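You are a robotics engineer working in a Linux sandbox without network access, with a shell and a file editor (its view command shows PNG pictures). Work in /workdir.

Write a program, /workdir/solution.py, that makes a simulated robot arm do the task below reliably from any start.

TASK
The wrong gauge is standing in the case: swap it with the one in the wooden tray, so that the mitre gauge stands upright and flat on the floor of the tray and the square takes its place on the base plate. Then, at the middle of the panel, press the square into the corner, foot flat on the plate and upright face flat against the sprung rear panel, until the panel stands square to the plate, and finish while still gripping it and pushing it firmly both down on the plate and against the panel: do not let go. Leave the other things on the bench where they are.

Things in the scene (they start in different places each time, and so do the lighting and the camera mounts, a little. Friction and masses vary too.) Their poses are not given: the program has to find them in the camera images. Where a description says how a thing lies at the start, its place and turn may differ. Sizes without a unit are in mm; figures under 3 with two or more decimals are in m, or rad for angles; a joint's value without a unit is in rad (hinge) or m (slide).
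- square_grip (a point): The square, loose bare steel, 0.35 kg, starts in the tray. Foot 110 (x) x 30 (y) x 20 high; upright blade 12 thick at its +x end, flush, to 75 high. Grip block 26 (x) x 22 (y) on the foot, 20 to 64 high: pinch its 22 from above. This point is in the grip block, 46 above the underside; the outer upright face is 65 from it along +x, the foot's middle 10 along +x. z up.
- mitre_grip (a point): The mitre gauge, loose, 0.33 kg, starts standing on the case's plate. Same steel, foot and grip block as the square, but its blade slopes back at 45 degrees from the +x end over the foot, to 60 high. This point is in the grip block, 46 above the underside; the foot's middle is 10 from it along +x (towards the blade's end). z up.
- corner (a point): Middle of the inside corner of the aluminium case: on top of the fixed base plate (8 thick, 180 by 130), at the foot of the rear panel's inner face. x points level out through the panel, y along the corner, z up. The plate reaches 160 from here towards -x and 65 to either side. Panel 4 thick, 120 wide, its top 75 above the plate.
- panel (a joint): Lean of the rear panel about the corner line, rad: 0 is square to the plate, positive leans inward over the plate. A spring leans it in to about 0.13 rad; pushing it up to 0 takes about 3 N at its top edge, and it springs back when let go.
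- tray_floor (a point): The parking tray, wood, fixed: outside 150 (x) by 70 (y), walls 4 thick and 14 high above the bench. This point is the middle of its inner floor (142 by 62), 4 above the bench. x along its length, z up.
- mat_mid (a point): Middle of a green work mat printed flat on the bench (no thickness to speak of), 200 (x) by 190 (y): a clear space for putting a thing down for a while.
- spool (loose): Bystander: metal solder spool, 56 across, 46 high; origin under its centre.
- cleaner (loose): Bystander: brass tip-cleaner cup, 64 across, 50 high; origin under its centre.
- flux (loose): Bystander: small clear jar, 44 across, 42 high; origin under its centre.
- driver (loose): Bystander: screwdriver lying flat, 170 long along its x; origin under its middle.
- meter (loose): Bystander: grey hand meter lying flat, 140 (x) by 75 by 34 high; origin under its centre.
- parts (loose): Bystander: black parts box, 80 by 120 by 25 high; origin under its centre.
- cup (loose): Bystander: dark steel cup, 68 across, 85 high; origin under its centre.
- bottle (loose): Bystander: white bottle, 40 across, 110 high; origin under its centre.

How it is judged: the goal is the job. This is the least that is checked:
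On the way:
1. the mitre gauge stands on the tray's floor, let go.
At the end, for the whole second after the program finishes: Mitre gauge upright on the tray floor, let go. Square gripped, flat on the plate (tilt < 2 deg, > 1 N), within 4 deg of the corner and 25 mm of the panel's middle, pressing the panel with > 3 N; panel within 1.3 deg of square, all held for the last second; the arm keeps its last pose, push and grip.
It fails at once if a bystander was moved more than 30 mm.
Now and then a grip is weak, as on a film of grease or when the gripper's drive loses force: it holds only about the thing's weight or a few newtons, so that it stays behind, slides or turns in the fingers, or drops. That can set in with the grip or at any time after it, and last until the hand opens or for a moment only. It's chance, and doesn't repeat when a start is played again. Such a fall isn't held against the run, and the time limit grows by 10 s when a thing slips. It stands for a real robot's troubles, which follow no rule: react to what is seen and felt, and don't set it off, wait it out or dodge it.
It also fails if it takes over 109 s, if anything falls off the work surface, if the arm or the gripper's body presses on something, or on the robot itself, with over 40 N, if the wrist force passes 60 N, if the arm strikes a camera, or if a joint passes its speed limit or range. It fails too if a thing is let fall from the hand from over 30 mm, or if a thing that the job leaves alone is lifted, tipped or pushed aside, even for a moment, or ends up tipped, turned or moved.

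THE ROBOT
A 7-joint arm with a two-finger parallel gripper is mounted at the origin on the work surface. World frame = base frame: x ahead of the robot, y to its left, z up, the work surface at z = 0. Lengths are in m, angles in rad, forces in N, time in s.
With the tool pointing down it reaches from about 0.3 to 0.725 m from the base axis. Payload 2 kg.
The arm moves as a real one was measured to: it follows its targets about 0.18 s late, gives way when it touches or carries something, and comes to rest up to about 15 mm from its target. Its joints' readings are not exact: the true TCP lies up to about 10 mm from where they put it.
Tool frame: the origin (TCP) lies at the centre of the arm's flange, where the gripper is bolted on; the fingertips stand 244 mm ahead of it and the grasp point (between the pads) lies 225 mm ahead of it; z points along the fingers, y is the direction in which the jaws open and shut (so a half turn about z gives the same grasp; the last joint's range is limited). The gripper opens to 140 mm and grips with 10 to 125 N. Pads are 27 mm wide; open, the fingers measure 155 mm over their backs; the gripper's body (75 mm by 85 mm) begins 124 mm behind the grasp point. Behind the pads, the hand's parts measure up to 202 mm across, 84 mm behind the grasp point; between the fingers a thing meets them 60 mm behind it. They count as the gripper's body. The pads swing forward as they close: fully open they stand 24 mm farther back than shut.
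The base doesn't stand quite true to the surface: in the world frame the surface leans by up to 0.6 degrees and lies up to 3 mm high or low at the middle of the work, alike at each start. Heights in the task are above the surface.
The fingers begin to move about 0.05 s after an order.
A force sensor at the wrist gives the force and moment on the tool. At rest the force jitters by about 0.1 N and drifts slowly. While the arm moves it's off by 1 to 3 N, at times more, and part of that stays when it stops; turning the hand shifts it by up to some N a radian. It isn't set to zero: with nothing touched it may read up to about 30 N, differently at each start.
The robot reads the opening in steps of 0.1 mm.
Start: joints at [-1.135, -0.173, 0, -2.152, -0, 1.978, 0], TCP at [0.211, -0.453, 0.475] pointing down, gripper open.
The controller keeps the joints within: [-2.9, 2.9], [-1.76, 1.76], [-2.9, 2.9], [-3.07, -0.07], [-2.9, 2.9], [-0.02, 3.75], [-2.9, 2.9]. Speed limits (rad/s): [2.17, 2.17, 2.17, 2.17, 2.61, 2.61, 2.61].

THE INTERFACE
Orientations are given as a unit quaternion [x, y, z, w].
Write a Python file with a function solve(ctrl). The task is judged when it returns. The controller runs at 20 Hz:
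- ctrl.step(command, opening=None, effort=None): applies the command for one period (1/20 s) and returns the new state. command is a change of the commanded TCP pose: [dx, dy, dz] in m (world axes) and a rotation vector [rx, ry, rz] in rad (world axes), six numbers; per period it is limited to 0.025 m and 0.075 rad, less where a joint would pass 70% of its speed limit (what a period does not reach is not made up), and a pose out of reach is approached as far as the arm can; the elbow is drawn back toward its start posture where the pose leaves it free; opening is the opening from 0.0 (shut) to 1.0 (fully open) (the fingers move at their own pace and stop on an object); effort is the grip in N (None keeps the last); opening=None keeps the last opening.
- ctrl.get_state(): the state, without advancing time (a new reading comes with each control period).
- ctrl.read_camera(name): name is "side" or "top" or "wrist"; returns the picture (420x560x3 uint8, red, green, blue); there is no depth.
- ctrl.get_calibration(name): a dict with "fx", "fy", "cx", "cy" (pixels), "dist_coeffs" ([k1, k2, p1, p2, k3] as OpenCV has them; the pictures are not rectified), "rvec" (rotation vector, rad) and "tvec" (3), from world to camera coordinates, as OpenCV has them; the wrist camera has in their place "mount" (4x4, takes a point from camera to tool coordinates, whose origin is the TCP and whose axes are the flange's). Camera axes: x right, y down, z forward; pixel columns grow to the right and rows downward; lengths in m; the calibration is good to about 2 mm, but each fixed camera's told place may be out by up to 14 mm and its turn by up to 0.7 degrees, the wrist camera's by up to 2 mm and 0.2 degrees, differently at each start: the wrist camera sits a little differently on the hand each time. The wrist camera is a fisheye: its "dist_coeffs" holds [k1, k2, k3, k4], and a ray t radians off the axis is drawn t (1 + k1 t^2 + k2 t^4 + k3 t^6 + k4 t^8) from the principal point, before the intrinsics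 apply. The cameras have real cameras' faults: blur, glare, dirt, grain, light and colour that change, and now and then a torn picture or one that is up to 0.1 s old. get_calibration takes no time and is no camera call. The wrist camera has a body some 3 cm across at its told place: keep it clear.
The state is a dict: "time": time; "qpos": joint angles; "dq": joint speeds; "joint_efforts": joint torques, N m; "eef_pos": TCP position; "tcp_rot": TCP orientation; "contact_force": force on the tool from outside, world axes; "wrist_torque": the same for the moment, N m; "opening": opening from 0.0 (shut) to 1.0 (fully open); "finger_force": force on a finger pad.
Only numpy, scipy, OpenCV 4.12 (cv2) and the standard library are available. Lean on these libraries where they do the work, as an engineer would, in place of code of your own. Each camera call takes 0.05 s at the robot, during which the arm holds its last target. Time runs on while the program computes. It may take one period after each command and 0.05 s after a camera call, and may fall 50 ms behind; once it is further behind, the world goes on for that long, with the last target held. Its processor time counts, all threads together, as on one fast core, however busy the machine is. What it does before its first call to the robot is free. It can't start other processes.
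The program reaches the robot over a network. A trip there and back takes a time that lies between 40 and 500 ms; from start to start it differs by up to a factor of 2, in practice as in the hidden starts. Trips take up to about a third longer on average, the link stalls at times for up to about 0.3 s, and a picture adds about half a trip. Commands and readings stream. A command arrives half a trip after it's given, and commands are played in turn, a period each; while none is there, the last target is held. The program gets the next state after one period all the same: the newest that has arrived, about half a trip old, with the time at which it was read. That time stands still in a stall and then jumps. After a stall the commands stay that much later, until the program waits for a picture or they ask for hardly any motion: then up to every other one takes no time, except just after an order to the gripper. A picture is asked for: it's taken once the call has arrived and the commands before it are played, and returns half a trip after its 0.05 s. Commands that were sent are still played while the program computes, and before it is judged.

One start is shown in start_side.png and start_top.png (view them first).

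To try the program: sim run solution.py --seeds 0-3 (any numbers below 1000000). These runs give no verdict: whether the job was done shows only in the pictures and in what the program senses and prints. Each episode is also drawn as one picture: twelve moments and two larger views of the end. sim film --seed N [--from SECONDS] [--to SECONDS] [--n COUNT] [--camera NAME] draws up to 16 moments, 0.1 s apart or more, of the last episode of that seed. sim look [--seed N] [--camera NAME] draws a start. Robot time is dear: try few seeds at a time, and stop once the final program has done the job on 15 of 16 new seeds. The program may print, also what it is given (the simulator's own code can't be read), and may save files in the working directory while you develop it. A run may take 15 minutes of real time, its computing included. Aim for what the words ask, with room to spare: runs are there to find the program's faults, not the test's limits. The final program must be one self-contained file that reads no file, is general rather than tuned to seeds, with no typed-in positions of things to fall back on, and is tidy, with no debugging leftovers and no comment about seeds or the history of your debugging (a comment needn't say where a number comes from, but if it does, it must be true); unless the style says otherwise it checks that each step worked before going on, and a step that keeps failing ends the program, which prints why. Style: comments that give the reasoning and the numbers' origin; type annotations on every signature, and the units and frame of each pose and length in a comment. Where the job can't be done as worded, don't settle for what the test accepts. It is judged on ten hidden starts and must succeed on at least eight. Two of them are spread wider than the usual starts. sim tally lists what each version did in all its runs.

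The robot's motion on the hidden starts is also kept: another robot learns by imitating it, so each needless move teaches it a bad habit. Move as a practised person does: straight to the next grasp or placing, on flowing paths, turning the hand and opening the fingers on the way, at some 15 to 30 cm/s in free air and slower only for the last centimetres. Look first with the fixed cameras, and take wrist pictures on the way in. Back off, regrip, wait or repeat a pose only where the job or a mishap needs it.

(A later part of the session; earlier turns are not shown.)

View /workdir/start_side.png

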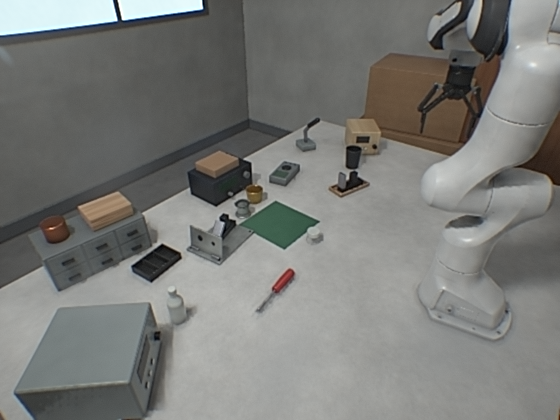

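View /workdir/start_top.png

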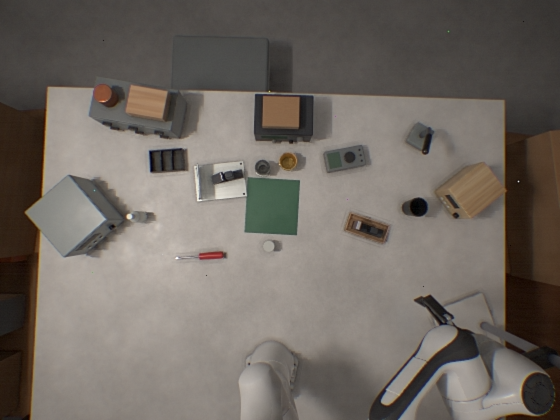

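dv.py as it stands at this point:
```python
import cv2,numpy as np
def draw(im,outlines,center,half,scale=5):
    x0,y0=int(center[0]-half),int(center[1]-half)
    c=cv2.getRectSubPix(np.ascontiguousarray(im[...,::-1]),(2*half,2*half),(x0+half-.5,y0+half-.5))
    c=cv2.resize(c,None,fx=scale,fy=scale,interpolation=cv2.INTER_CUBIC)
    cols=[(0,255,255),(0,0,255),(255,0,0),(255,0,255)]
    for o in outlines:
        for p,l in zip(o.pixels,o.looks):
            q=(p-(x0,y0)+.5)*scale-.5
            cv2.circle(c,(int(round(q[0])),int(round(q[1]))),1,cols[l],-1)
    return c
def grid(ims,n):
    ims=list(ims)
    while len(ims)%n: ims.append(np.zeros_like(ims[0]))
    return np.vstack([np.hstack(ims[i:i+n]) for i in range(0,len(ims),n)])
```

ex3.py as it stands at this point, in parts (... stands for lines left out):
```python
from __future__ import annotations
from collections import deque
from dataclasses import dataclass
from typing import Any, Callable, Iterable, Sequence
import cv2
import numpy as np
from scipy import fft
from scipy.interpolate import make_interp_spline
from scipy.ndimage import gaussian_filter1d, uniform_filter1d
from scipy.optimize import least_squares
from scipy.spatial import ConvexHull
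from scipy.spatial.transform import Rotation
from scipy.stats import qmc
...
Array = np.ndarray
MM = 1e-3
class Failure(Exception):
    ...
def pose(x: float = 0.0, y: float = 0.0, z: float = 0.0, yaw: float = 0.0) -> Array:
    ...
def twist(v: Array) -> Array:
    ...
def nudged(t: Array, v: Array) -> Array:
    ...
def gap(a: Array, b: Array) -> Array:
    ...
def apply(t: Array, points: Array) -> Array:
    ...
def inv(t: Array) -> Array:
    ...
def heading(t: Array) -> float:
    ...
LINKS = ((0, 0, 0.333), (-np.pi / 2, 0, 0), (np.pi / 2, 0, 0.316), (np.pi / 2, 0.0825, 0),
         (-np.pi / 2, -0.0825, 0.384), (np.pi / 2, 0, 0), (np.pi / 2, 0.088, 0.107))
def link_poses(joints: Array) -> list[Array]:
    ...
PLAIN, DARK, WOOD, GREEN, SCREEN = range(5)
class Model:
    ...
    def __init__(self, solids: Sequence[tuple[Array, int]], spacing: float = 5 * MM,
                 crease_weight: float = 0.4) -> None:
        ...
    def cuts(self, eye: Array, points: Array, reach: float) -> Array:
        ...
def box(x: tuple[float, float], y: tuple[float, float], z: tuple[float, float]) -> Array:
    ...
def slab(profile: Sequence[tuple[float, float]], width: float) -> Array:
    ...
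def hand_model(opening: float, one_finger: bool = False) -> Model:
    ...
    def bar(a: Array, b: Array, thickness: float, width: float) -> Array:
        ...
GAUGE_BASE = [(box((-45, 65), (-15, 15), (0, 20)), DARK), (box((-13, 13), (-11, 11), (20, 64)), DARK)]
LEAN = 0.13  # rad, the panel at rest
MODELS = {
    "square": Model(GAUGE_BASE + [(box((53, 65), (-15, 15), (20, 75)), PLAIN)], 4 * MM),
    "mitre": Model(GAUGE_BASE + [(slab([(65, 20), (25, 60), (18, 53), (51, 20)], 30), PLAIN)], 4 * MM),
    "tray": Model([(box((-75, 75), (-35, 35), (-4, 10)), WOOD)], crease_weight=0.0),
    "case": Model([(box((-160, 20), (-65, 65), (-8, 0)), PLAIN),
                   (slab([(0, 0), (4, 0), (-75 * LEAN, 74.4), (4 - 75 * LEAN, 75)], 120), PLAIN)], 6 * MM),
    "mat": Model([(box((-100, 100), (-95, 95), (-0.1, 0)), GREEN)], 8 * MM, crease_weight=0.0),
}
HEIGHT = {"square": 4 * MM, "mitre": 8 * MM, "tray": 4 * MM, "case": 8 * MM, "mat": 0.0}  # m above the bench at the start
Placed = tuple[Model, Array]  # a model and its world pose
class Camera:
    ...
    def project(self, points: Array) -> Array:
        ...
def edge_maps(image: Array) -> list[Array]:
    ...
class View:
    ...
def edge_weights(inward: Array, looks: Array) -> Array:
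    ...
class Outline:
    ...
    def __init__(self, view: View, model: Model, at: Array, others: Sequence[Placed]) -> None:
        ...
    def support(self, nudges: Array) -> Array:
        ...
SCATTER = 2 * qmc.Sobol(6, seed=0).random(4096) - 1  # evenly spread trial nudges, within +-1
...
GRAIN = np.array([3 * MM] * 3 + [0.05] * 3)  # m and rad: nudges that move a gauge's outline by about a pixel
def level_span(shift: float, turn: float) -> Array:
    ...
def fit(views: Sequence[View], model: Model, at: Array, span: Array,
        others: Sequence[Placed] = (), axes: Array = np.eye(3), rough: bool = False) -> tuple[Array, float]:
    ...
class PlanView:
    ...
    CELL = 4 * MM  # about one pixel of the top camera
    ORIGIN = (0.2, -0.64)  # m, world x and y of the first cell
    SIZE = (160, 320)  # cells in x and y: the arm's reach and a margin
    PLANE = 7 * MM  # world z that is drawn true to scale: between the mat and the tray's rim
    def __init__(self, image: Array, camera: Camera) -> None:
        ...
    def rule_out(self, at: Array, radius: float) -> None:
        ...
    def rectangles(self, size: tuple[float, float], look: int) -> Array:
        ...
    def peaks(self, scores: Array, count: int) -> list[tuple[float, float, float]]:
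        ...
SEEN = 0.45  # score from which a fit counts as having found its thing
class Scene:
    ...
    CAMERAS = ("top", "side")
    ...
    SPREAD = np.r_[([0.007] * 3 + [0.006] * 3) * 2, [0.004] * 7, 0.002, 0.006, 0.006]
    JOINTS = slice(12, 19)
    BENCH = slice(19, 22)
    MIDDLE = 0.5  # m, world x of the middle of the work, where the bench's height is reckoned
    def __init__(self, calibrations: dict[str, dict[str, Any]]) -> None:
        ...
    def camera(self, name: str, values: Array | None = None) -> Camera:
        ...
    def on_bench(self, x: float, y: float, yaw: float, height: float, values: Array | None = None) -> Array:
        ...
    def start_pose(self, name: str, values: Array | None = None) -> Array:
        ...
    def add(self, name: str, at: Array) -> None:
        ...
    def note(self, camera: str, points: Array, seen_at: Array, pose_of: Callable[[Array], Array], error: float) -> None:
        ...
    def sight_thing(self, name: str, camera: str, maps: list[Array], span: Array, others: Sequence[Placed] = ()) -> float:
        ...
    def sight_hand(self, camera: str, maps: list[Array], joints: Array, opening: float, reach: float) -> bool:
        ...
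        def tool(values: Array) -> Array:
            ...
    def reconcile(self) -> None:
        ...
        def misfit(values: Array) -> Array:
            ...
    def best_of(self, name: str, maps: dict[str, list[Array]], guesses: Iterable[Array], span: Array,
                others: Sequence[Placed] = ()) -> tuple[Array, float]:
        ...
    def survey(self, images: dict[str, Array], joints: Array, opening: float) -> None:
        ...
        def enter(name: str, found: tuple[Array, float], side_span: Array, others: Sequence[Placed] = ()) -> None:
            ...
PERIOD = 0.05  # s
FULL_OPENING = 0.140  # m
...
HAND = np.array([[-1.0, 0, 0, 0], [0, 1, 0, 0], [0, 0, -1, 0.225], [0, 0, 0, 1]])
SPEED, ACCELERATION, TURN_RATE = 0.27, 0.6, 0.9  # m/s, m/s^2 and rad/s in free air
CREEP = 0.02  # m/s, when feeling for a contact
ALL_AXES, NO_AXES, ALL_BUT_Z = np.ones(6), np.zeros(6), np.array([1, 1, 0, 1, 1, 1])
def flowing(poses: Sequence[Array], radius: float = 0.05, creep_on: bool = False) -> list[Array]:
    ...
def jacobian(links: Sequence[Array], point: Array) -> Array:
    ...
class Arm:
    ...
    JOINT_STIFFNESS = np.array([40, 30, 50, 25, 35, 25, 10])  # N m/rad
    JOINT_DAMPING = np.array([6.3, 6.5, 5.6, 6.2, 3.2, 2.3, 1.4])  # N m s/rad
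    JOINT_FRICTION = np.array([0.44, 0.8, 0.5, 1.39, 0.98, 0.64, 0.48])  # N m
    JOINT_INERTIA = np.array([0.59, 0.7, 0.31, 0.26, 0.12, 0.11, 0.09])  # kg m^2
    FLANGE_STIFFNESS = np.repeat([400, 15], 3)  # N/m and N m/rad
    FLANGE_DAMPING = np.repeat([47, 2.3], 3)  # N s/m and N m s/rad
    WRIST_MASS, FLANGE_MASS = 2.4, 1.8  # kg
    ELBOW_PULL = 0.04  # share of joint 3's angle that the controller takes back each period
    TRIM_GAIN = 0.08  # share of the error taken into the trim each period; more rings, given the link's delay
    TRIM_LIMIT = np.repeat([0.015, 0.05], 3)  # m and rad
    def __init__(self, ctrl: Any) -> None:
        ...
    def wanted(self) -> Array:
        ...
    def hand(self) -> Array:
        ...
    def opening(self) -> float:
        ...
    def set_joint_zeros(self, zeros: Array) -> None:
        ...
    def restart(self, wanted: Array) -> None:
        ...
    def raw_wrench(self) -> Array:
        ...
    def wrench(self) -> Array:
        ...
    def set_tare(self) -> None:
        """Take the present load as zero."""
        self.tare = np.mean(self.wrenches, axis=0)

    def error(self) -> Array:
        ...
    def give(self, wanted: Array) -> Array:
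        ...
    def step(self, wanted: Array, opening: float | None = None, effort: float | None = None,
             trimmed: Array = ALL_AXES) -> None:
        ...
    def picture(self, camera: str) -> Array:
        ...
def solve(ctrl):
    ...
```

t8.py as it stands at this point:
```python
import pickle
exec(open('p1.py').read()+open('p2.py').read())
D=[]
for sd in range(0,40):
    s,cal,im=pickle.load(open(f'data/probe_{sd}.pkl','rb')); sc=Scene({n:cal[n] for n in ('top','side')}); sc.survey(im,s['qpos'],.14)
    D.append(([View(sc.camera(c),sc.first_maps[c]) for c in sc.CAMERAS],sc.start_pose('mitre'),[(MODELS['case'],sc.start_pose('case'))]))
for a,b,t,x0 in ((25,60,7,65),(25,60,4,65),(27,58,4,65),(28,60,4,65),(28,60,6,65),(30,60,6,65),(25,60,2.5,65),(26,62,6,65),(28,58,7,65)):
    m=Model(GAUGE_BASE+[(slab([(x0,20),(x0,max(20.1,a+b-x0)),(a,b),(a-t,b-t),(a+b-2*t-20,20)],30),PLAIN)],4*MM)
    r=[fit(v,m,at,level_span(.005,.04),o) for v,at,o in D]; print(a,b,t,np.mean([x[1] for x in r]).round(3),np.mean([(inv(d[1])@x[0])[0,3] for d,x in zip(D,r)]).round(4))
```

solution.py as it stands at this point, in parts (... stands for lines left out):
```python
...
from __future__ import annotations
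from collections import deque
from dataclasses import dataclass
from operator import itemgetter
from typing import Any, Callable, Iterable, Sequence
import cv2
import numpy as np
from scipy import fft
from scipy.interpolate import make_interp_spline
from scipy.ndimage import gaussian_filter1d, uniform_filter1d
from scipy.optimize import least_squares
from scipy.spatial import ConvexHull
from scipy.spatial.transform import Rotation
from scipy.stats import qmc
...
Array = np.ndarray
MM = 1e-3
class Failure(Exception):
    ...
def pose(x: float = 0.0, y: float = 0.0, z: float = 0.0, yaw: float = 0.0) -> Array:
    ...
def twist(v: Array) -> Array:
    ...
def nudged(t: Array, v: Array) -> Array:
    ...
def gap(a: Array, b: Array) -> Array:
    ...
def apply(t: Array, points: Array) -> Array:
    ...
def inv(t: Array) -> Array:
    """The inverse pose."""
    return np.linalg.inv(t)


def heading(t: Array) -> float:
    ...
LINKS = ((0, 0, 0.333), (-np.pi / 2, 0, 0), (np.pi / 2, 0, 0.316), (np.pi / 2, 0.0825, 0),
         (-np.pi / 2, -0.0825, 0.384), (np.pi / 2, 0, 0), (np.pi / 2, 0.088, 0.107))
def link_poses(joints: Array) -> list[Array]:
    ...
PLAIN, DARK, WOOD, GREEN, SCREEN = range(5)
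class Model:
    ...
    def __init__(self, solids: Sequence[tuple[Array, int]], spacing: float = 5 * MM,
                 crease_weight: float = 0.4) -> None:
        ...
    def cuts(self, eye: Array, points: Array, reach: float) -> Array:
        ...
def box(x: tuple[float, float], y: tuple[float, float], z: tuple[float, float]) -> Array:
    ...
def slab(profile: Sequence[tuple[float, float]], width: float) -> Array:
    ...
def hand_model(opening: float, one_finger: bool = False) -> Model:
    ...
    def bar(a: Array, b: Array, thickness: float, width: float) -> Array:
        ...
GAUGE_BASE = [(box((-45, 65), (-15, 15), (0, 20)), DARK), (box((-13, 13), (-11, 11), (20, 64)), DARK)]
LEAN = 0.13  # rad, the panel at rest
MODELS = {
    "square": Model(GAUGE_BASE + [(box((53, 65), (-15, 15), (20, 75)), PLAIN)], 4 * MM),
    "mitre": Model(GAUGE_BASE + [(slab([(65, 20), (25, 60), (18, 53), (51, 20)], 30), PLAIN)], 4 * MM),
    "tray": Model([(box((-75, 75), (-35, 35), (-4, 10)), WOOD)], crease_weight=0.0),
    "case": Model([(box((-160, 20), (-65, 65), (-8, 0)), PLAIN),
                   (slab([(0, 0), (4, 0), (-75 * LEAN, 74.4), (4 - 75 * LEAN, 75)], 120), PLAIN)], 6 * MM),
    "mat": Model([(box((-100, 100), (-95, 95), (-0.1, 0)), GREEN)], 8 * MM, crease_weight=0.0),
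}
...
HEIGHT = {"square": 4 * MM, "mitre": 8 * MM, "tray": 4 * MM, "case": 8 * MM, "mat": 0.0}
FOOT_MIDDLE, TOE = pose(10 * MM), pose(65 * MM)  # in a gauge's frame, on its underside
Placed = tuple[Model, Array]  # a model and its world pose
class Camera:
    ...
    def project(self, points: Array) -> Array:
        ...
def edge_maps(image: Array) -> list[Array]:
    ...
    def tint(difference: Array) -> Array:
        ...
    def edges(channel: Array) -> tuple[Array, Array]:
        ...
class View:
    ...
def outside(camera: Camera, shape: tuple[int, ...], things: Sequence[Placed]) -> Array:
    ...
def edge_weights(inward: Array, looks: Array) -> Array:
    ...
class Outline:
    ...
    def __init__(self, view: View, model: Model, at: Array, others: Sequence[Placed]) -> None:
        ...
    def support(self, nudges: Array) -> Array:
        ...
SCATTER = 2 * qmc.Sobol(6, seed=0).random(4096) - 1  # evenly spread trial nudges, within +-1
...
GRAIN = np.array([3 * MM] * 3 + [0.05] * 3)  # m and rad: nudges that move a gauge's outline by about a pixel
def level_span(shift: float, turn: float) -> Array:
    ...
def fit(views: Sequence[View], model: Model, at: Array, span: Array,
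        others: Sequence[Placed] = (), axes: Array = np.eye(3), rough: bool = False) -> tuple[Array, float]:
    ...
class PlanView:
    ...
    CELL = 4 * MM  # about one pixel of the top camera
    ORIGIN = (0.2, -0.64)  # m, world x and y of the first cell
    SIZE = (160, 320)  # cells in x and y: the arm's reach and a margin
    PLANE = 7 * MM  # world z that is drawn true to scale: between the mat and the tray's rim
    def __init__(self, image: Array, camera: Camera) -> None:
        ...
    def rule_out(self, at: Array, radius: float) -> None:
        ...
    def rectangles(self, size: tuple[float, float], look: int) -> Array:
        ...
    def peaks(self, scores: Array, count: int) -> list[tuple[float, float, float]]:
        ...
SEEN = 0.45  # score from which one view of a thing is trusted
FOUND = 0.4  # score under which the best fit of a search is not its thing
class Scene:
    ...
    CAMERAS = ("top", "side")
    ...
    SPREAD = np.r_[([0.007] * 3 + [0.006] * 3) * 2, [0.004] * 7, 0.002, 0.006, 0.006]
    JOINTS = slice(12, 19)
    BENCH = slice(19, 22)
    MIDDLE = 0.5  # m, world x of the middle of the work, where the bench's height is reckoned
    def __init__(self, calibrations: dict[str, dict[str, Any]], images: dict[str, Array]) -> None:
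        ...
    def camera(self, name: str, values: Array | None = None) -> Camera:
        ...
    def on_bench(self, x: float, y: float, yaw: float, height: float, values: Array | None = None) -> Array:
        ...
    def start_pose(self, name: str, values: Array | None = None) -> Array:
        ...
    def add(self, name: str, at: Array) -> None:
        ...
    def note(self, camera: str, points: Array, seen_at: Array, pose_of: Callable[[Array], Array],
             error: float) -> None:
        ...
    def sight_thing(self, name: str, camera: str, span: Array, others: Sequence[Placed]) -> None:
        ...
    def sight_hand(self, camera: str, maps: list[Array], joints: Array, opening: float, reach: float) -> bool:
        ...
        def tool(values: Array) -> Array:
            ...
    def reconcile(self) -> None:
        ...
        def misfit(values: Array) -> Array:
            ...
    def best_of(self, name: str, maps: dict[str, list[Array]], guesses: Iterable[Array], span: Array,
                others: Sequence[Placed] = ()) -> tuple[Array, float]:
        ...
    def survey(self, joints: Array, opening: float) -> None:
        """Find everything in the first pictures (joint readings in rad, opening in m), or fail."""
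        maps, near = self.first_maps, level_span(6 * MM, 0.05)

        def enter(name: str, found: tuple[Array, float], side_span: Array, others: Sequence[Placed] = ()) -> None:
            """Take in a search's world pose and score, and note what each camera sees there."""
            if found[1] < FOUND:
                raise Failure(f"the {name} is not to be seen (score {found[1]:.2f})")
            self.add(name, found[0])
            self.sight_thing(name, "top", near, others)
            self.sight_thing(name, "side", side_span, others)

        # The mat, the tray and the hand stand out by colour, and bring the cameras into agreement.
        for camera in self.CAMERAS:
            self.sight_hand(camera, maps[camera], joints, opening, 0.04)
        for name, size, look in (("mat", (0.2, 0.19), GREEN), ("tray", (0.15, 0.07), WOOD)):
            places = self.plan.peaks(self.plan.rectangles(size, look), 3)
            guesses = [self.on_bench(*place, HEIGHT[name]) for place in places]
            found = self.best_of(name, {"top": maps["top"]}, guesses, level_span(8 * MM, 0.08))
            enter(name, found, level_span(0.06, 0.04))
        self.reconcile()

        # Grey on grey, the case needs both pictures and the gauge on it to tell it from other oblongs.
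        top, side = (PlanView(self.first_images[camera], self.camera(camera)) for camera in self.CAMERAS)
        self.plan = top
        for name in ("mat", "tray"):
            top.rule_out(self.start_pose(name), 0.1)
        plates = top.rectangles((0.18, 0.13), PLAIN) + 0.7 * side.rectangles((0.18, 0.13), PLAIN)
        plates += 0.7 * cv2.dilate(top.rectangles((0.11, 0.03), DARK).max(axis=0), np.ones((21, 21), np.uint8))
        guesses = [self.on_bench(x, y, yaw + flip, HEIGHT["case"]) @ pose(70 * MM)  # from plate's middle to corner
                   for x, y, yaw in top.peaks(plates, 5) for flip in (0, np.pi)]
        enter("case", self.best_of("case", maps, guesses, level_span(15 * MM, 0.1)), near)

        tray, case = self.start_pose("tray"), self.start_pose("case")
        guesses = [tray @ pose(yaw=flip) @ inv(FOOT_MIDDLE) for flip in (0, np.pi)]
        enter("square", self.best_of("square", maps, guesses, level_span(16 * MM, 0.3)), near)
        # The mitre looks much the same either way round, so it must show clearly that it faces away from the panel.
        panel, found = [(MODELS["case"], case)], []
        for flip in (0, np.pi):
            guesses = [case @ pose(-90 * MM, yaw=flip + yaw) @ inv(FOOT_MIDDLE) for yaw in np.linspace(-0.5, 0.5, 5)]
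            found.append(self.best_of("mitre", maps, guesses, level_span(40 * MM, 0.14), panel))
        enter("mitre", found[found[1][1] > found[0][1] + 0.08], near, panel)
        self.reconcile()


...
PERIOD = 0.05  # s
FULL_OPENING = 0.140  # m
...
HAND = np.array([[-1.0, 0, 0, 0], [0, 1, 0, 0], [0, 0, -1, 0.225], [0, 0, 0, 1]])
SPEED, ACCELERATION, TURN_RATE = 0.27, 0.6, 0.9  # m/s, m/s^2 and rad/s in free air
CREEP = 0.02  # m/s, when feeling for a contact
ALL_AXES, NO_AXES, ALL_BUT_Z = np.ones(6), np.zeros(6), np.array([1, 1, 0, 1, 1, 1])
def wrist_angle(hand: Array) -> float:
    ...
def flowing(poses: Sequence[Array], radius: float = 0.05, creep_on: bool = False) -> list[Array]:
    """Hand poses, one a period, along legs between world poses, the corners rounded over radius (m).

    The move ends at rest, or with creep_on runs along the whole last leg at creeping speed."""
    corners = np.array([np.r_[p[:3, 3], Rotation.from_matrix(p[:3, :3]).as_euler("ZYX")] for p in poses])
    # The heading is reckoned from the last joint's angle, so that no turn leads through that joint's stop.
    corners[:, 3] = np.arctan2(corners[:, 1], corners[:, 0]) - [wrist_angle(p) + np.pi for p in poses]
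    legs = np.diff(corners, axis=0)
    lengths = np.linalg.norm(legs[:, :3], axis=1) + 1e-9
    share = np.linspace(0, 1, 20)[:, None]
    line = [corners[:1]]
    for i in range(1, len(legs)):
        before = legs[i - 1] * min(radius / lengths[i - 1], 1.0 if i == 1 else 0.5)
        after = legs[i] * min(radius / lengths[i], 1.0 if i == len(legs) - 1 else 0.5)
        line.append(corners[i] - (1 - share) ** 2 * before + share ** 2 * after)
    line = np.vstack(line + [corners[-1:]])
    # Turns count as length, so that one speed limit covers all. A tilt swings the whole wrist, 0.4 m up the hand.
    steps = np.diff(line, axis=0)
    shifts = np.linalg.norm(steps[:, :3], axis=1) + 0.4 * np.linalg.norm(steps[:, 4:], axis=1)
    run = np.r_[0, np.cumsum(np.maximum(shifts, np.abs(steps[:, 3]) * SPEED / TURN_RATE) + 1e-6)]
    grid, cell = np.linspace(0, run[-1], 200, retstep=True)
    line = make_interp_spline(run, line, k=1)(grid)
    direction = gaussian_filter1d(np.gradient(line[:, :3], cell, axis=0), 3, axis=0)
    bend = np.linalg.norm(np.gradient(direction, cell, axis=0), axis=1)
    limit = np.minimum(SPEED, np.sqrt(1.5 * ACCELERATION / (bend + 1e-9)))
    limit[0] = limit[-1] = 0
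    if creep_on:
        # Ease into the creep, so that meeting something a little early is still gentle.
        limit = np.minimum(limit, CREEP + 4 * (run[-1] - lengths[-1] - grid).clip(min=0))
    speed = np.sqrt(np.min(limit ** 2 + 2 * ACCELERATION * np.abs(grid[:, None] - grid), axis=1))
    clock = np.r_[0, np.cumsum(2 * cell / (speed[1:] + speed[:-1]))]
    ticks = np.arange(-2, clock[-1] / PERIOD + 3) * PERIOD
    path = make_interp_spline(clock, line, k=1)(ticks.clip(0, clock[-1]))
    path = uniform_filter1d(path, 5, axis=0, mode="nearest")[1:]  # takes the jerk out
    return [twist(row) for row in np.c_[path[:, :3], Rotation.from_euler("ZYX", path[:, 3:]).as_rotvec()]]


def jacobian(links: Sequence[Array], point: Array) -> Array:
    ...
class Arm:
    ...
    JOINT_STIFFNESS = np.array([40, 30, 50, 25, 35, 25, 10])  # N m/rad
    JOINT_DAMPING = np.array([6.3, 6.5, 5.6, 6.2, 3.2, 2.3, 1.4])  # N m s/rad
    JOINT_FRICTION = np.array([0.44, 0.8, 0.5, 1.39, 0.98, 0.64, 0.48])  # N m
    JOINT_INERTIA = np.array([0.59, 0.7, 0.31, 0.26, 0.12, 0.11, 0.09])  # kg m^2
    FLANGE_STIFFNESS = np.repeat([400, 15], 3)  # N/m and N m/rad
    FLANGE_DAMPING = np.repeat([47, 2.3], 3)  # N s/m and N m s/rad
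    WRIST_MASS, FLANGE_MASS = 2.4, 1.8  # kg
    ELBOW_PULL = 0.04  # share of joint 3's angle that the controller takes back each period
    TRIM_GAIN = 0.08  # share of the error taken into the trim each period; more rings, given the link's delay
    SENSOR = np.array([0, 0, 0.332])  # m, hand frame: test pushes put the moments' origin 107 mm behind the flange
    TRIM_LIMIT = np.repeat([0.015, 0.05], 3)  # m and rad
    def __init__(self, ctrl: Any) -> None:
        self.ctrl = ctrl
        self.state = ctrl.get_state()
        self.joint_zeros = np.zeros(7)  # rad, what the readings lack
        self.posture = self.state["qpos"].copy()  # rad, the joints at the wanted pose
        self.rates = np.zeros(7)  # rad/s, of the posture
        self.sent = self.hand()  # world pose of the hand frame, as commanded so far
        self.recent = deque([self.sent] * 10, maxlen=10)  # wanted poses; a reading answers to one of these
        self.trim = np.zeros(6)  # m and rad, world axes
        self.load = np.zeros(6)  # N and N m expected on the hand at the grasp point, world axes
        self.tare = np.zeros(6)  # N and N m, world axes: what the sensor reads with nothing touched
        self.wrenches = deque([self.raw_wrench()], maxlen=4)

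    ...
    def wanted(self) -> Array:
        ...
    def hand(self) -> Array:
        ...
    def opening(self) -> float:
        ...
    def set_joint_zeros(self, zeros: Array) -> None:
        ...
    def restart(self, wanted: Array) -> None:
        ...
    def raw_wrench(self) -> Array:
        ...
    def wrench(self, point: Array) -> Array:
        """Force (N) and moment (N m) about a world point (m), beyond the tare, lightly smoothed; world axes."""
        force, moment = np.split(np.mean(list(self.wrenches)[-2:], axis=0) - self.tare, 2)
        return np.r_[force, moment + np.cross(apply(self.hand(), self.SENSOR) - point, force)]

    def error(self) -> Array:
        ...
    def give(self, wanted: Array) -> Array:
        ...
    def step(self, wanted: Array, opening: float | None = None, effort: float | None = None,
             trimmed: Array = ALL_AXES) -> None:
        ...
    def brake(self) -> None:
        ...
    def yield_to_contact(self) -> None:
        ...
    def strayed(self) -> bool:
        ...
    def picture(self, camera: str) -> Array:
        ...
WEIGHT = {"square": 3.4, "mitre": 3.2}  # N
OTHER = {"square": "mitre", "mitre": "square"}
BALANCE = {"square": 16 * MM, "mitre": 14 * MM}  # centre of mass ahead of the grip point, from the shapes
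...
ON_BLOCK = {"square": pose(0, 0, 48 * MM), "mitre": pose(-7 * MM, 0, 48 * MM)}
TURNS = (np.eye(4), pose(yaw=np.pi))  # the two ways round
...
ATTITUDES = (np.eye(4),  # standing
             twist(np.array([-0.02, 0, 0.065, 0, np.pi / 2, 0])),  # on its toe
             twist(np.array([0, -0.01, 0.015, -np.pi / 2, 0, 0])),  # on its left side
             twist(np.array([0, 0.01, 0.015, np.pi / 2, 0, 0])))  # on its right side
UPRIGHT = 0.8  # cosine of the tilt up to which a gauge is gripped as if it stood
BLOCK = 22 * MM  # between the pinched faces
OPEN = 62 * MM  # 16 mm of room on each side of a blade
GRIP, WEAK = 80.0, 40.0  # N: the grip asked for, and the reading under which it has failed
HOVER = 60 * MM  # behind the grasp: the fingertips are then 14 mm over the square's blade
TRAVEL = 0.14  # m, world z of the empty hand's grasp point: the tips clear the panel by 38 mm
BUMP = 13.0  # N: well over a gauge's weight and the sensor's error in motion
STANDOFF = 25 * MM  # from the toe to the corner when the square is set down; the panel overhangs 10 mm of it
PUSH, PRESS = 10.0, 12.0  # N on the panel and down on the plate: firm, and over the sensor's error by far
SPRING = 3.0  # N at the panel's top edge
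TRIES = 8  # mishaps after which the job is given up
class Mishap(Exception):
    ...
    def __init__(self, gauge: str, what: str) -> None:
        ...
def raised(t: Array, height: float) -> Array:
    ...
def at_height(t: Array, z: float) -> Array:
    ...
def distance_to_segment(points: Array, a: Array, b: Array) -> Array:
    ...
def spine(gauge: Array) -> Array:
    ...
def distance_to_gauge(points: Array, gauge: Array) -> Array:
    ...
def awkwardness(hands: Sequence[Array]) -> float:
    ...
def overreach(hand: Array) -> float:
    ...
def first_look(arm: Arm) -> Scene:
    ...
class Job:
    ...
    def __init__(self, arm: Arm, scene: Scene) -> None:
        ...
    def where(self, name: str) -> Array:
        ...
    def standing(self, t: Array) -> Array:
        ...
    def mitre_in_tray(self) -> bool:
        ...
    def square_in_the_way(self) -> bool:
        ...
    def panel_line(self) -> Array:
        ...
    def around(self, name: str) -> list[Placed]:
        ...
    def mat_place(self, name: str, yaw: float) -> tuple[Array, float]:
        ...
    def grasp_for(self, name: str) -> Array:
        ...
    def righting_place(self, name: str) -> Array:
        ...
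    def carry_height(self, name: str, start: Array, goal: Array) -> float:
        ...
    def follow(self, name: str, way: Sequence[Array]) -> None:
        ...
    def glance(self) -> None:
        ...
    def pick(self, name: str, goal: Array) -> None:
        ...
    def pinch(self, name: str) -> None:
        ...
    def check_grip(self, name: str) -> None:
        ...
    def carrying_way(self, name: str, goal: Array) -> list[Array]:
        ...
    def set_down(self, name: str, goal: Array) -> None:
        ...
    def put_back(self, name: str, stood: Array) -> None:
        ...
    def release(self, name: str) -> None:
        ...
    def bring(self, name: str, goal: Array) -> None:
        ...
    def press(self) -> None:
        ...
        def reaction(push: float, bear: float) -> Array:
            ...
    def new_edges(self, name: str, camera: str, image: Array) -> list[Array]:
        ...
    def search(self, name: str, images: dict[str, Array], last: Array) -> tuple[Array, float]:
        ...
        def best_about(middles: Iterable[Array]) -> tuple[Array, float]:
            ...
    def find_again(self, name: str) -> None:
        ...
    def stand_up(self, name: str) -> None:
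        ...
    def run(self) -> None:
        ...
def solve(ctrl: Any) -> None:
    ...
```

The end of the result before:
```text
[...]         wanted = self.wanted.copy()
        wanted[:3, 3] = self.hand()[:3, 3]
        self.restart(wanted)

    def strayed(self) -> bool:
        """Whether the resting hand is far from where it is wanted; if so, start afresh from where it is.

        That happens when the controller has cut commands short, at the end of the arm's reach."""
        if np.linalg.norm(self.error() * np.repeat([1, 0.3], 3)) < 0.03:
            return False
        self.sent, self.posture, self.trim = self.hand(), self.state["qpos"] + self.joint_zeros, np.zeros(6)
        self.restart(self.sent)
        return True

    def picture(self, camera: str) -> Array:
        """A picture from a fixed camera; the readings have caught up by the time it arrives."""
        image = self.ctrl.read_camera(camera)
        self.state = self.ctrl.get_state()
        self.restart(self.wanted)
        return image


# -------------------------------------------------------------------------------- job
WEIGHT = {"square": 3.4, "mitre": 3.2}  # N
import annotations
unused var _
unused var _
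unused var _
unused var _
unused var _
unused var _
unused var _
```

```bash
cd /workdir && python - <<'EOF'
s=open('solution.py').read()
def sub(a,b):
    global s
    assert s.count(a)==1,(s.count(a),a); s=s.replace(a,b)
sub('deque([self.raw_wrench()], maxlen=4)','deque([self.raw_wrench()], maxlen=2)')
sub('np.mean(list(self.wrenches)[-2:], axis=0)','np.mean(self.wrenches, axis=0)')
sub('''        # The mitre looks much the same either way round, so it must show clearly that it faces away from the panel.
''','''        # The mitre is sought over the middle of the plate. It looks much the same either way round,
        # so it counts as facing away from the panel only if that fits clearly better.
''')
sub('"""The inverse pose."""','"""The inverse of a pose (m, any frame)."""')
sub('''    """Hand poses, one a period, along legs between world poses,''','''    """World hand poses, one a period, along legs between these world poses,''')
sub('''the corners rounded over radius (m).

    The move ends at rest, or with creep_on runs along the whole last leg at creeping speed."""''','''with rounded corners.

    The rounding begins radius (m) from a corner. With creep_on the whole last leg is taken at creeping speed."""''')
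open('solution.py','w').write(s)
EOF
awk 'length>120{print FNR": "length}' solution.py
cat > t14.py <<'EOF'
import pickle
exec(open('solution.py').read()); from dv import grid
ims=[];R=[]
for sd in range(80):
    s,cal,im=pickle.load(open(f'data/probe_{sd}.pkl','rb'))
    sc=Scene({n:cal[n] for n in ('top','side')},{n:im[n] for n in ('top','side')}); sc.survey(s['qpos'],.14)
    j=Job(None,sc); P=j.mat_place('square',heading(j.where('case')))[0]
    I=np.ascontiguousarray(sc.plan.image[...,::-1]); I=(I*(170/np.median(I))).clip(0,255).astype(np.uint8)
    px=lambda t:tuple(((t[:2,3]-sc.plan.ORIGIN)/sc.plan.CELL).astype(int).tolist())
    for a,b in ((j.where('square'),P),(j.where('mitre'),j.where('tray')),(P,j.where('case')@pose(-.09))): cv2.line(I,px(a),px(b),(0,0,255),1)
    ims.append(np.rot90(I[20:300,25:145])); R.append([np.linalg.norm(t[:2,3]) for t in (j.where('square'),j.where('mitre'),j.where('case')@pose(-.065),P)])
print(np.min(R,0),np.max(R,0)); cv2.imwrite('v.png',grid(ims,7))
EOF
OMP_NUM_THREADS=1 python t14.py
```

View /workdir/v.png

```text
[0.42714874 0.41386356 0.42984802 0.49184702] [0.70532492 0.71308119 0.7085294  0.59941717]
```

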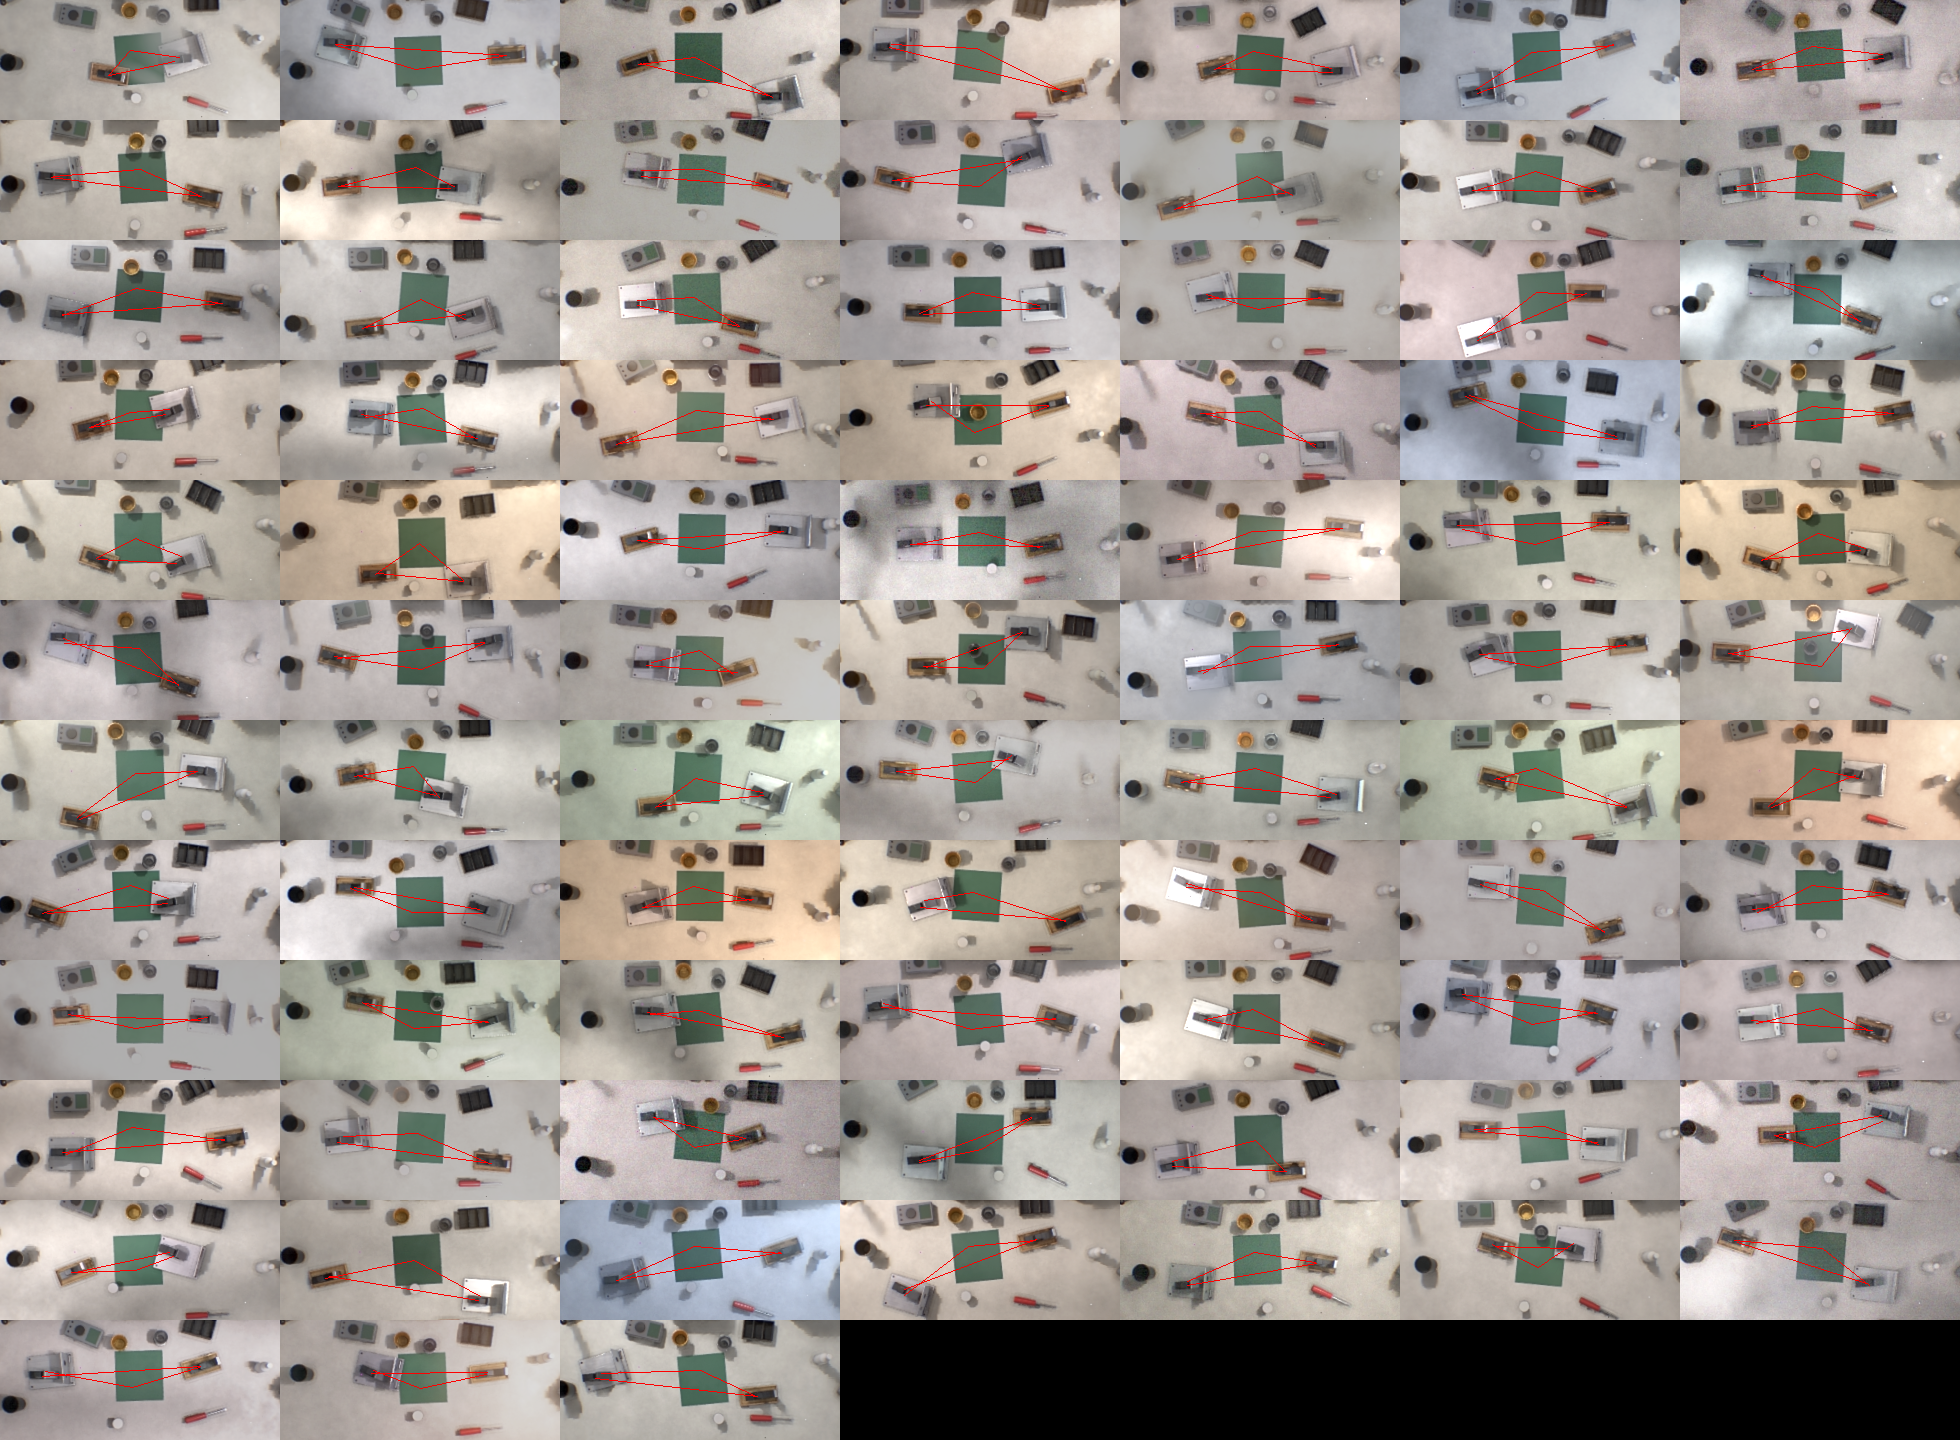

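```bash
cd /workdir && md5sum solution.py && sim run solution.py --seeds 100-107
```

```text
93e2744dd525d7dd923b591eb6572a5d  solution.py
seed 100: ran (29.19 s, 0.94 s of it while the program computed)
  peaks (forces smoothed over 0.04 s; joint_speed as a share of its limit): {'wrist_N': 18.07, 'joint_speed': 0.41}
  printed:
    at 16.4 s, mitre: touched down +9 mm off: it has slid, or stands on something
    done: 11 N on the panel, 18 N on the plate, borne +21 mm from the foot's middle
seed 101: ran (34.09 s, 0.91 s of it while the program computed)
  peaks (forces smoothed over 0.04 s; joint_speed as a share of its limit): {'wrist_N': 16.9, 'joint_speed': 0.38}
  printed:
    done: 10 N on the panel, 14 N on the plate, borne +22 mm from the foot's middle
seed 102: ran (29.48 s, 0.92 s of it while the program computed)
  peaks (forces smoothed over 0.04 s; joint_speed as a share of its limit): {'wrist_N': 19.46, 'joint_speed': 0.3}
  printed:
    done: 11 N on the panel, 20 N on the plate, borne +9 mm from the foot's middle
seed 103: ran (30.97 s, 0.92 s of it while the program computed)
  peaks (forces smoothed over 0.04 s; joint_speed as a share of its limit): {'wrist_N': 16.25, 'joint_speed': 0.27}
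  printed:
    done: 10 N on the panel, 14 N on the plate, borne +28 mm from the foot's middle
seed 104: ran (28.77 s, 0.9 s of it while the program computed)
  peaks (forces smoothed over 0.04 s; joint_speed as a share of its limit): {'wrist_N': 18.97, 'joint_speed': 0.37}
  printed:
    done: 11 N on the panel, 17 N on the plate, borne +18 mm from the foot's middle
seed 105: ran (32.17 s, 0.91 s of it while the program computed)
  peaks (forces smoothed over 0.04 s; joint_speed as a share of its limit): {'wrist_N': 19.02, 'joint_speed': 0.37}
  printed:
    done: 12 N on the panel, 17 N on the plate, borne +26 mm from the foot's middle
seed 106: ran (36.13 s, 0.93 s of it while the program computed)
  peaks (forces smoothed over 0.04 s; joint_speed as a share of its limit): {'wrist_N': 13.98, 'joint_speed': 0.27}
  printed:
    at 26.9 s, square: gives way in the fingers
    done: 10 N on the panel, 15 N on the plate, borne +10 mm from the foot's middle
seed 107: ran (28.48 s, 0.92 s of it while the program computed)
  peaks (forces smoothed over 0.04 s; joint_speed as a share of its limit): {'wrist_N': 18.39, 'joint_speed': 0.39}
  printed:
    done: 9 N on the panel, 15 N on the plate, borne +3 mm from the foot's middle
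seed 100 drawn, picture: /workdir/pics/film_122_100.png
seed 101 drawn, picture: /workdir/pics/film_122_101.png
seed 102 drawn, picture: /workdir/pics/film_122_102.png
seed 103 drawn, picture: /workdir/pics/film_122_103.png
seed 104 drawn, picture: /workdir/pics/film_122_104.png
seed 105 drawn, picture: /workdir/pics/film_122_105.png
seed 106 drawn, picture: /workdir/pics/film_122_106.png
seed 107 drawn, picture: /workdir/pics/film_122_107.png
8 run
```

View /workdir/pics/film_122_100.png

View /workdir/pics/film_122_106.png

```bash
cd /workdir && sim film --seed 100 --from 15 --to 18.5 --n 12 --camera wrist; sim film --seed 106 --from 23.5 --to 28 --n 12 --camera wrist; sim tally | tail -3
```

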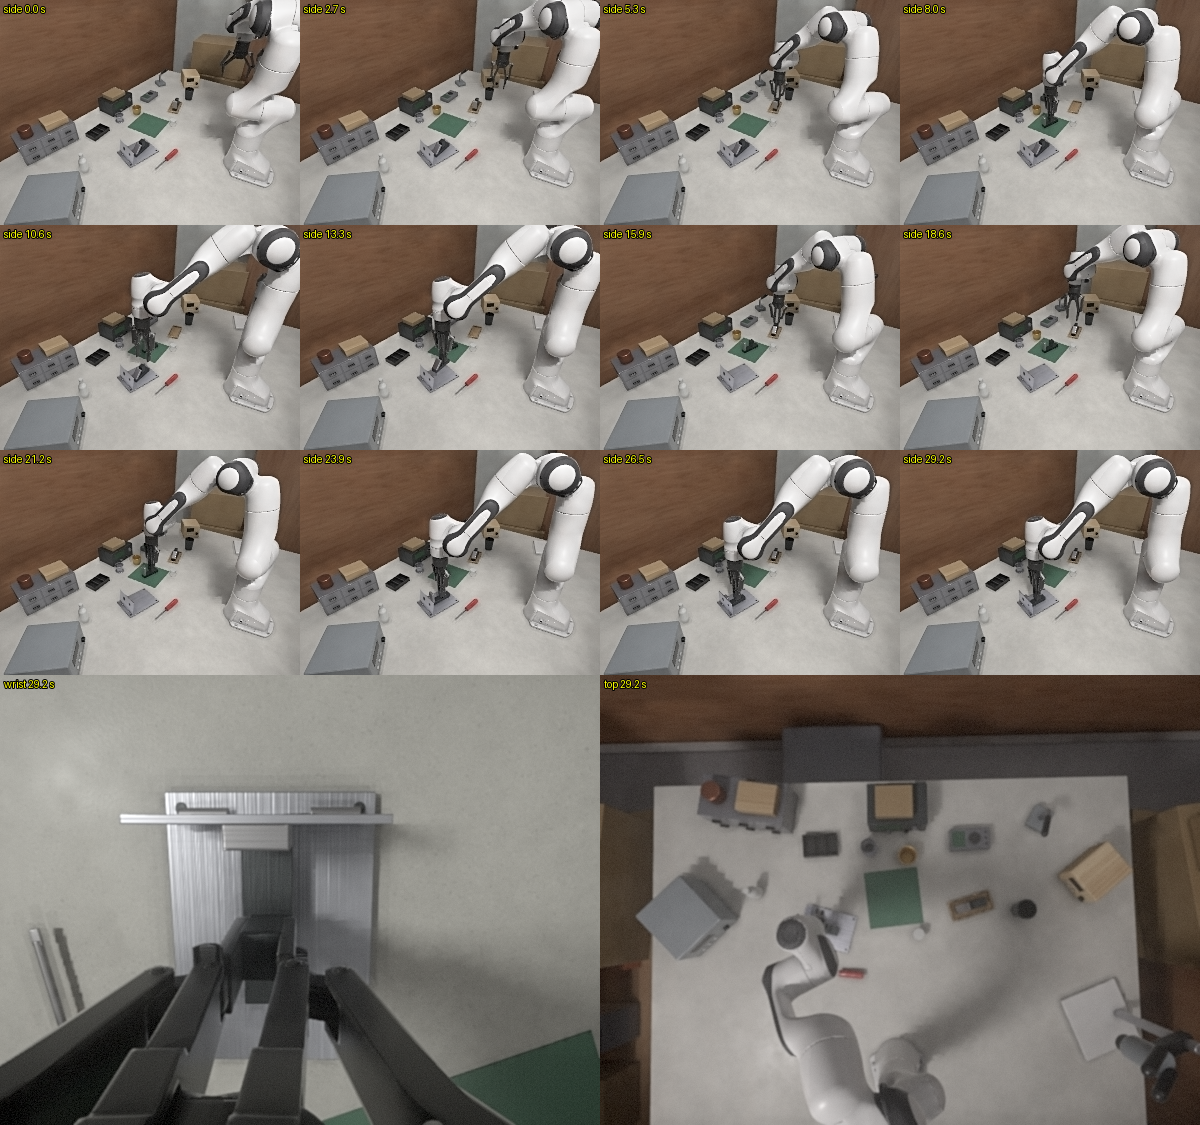

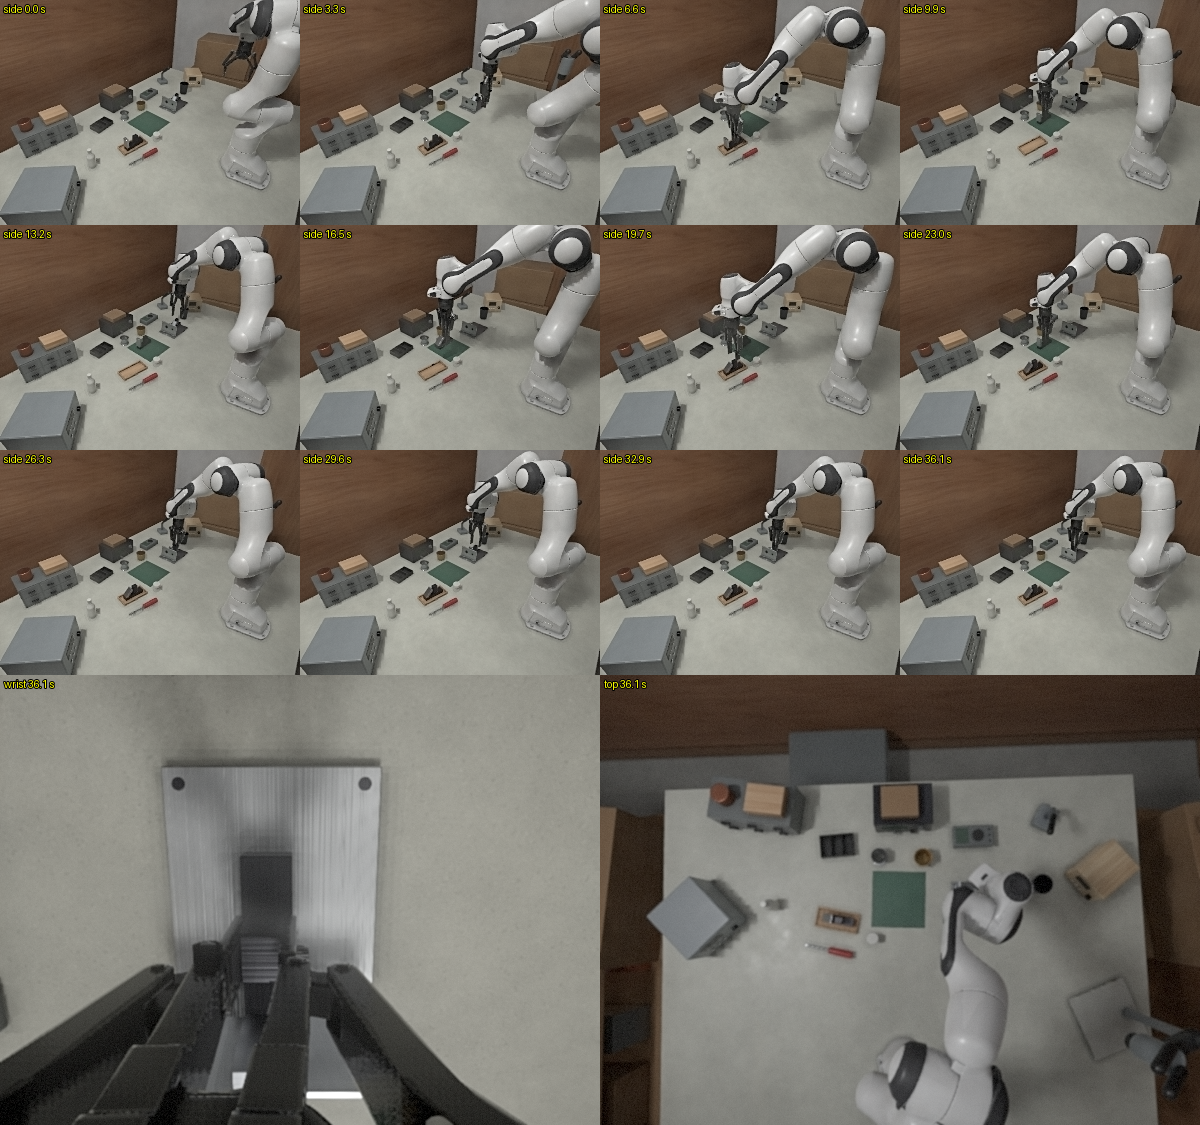

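```text
picture: /workdir/pics/part_1_100.png
picture: /workdir/pics/part_2_106.png
version 15, ex7.py: 2 runs, on seeds 21-22; peak wrist force 19 N, highest fall 0 mm, largest shift of a thing to be left alone 0 mm
version 16, ex7.py: 1 runs, on seeds 24; peak wrist force 16 N, highest fall 0 mm, largest shift of a thing to be left alone 0 mm
version 17, solution.py as it stands: 8 runs, on seeds 100-107; peak wrist force 20 N, highest fall 1 mm, largest shift of a thing to be left alone 0 mm
```

View /workdir/pics/part_1_100.png

View /workdir/pics/part_2_106.png

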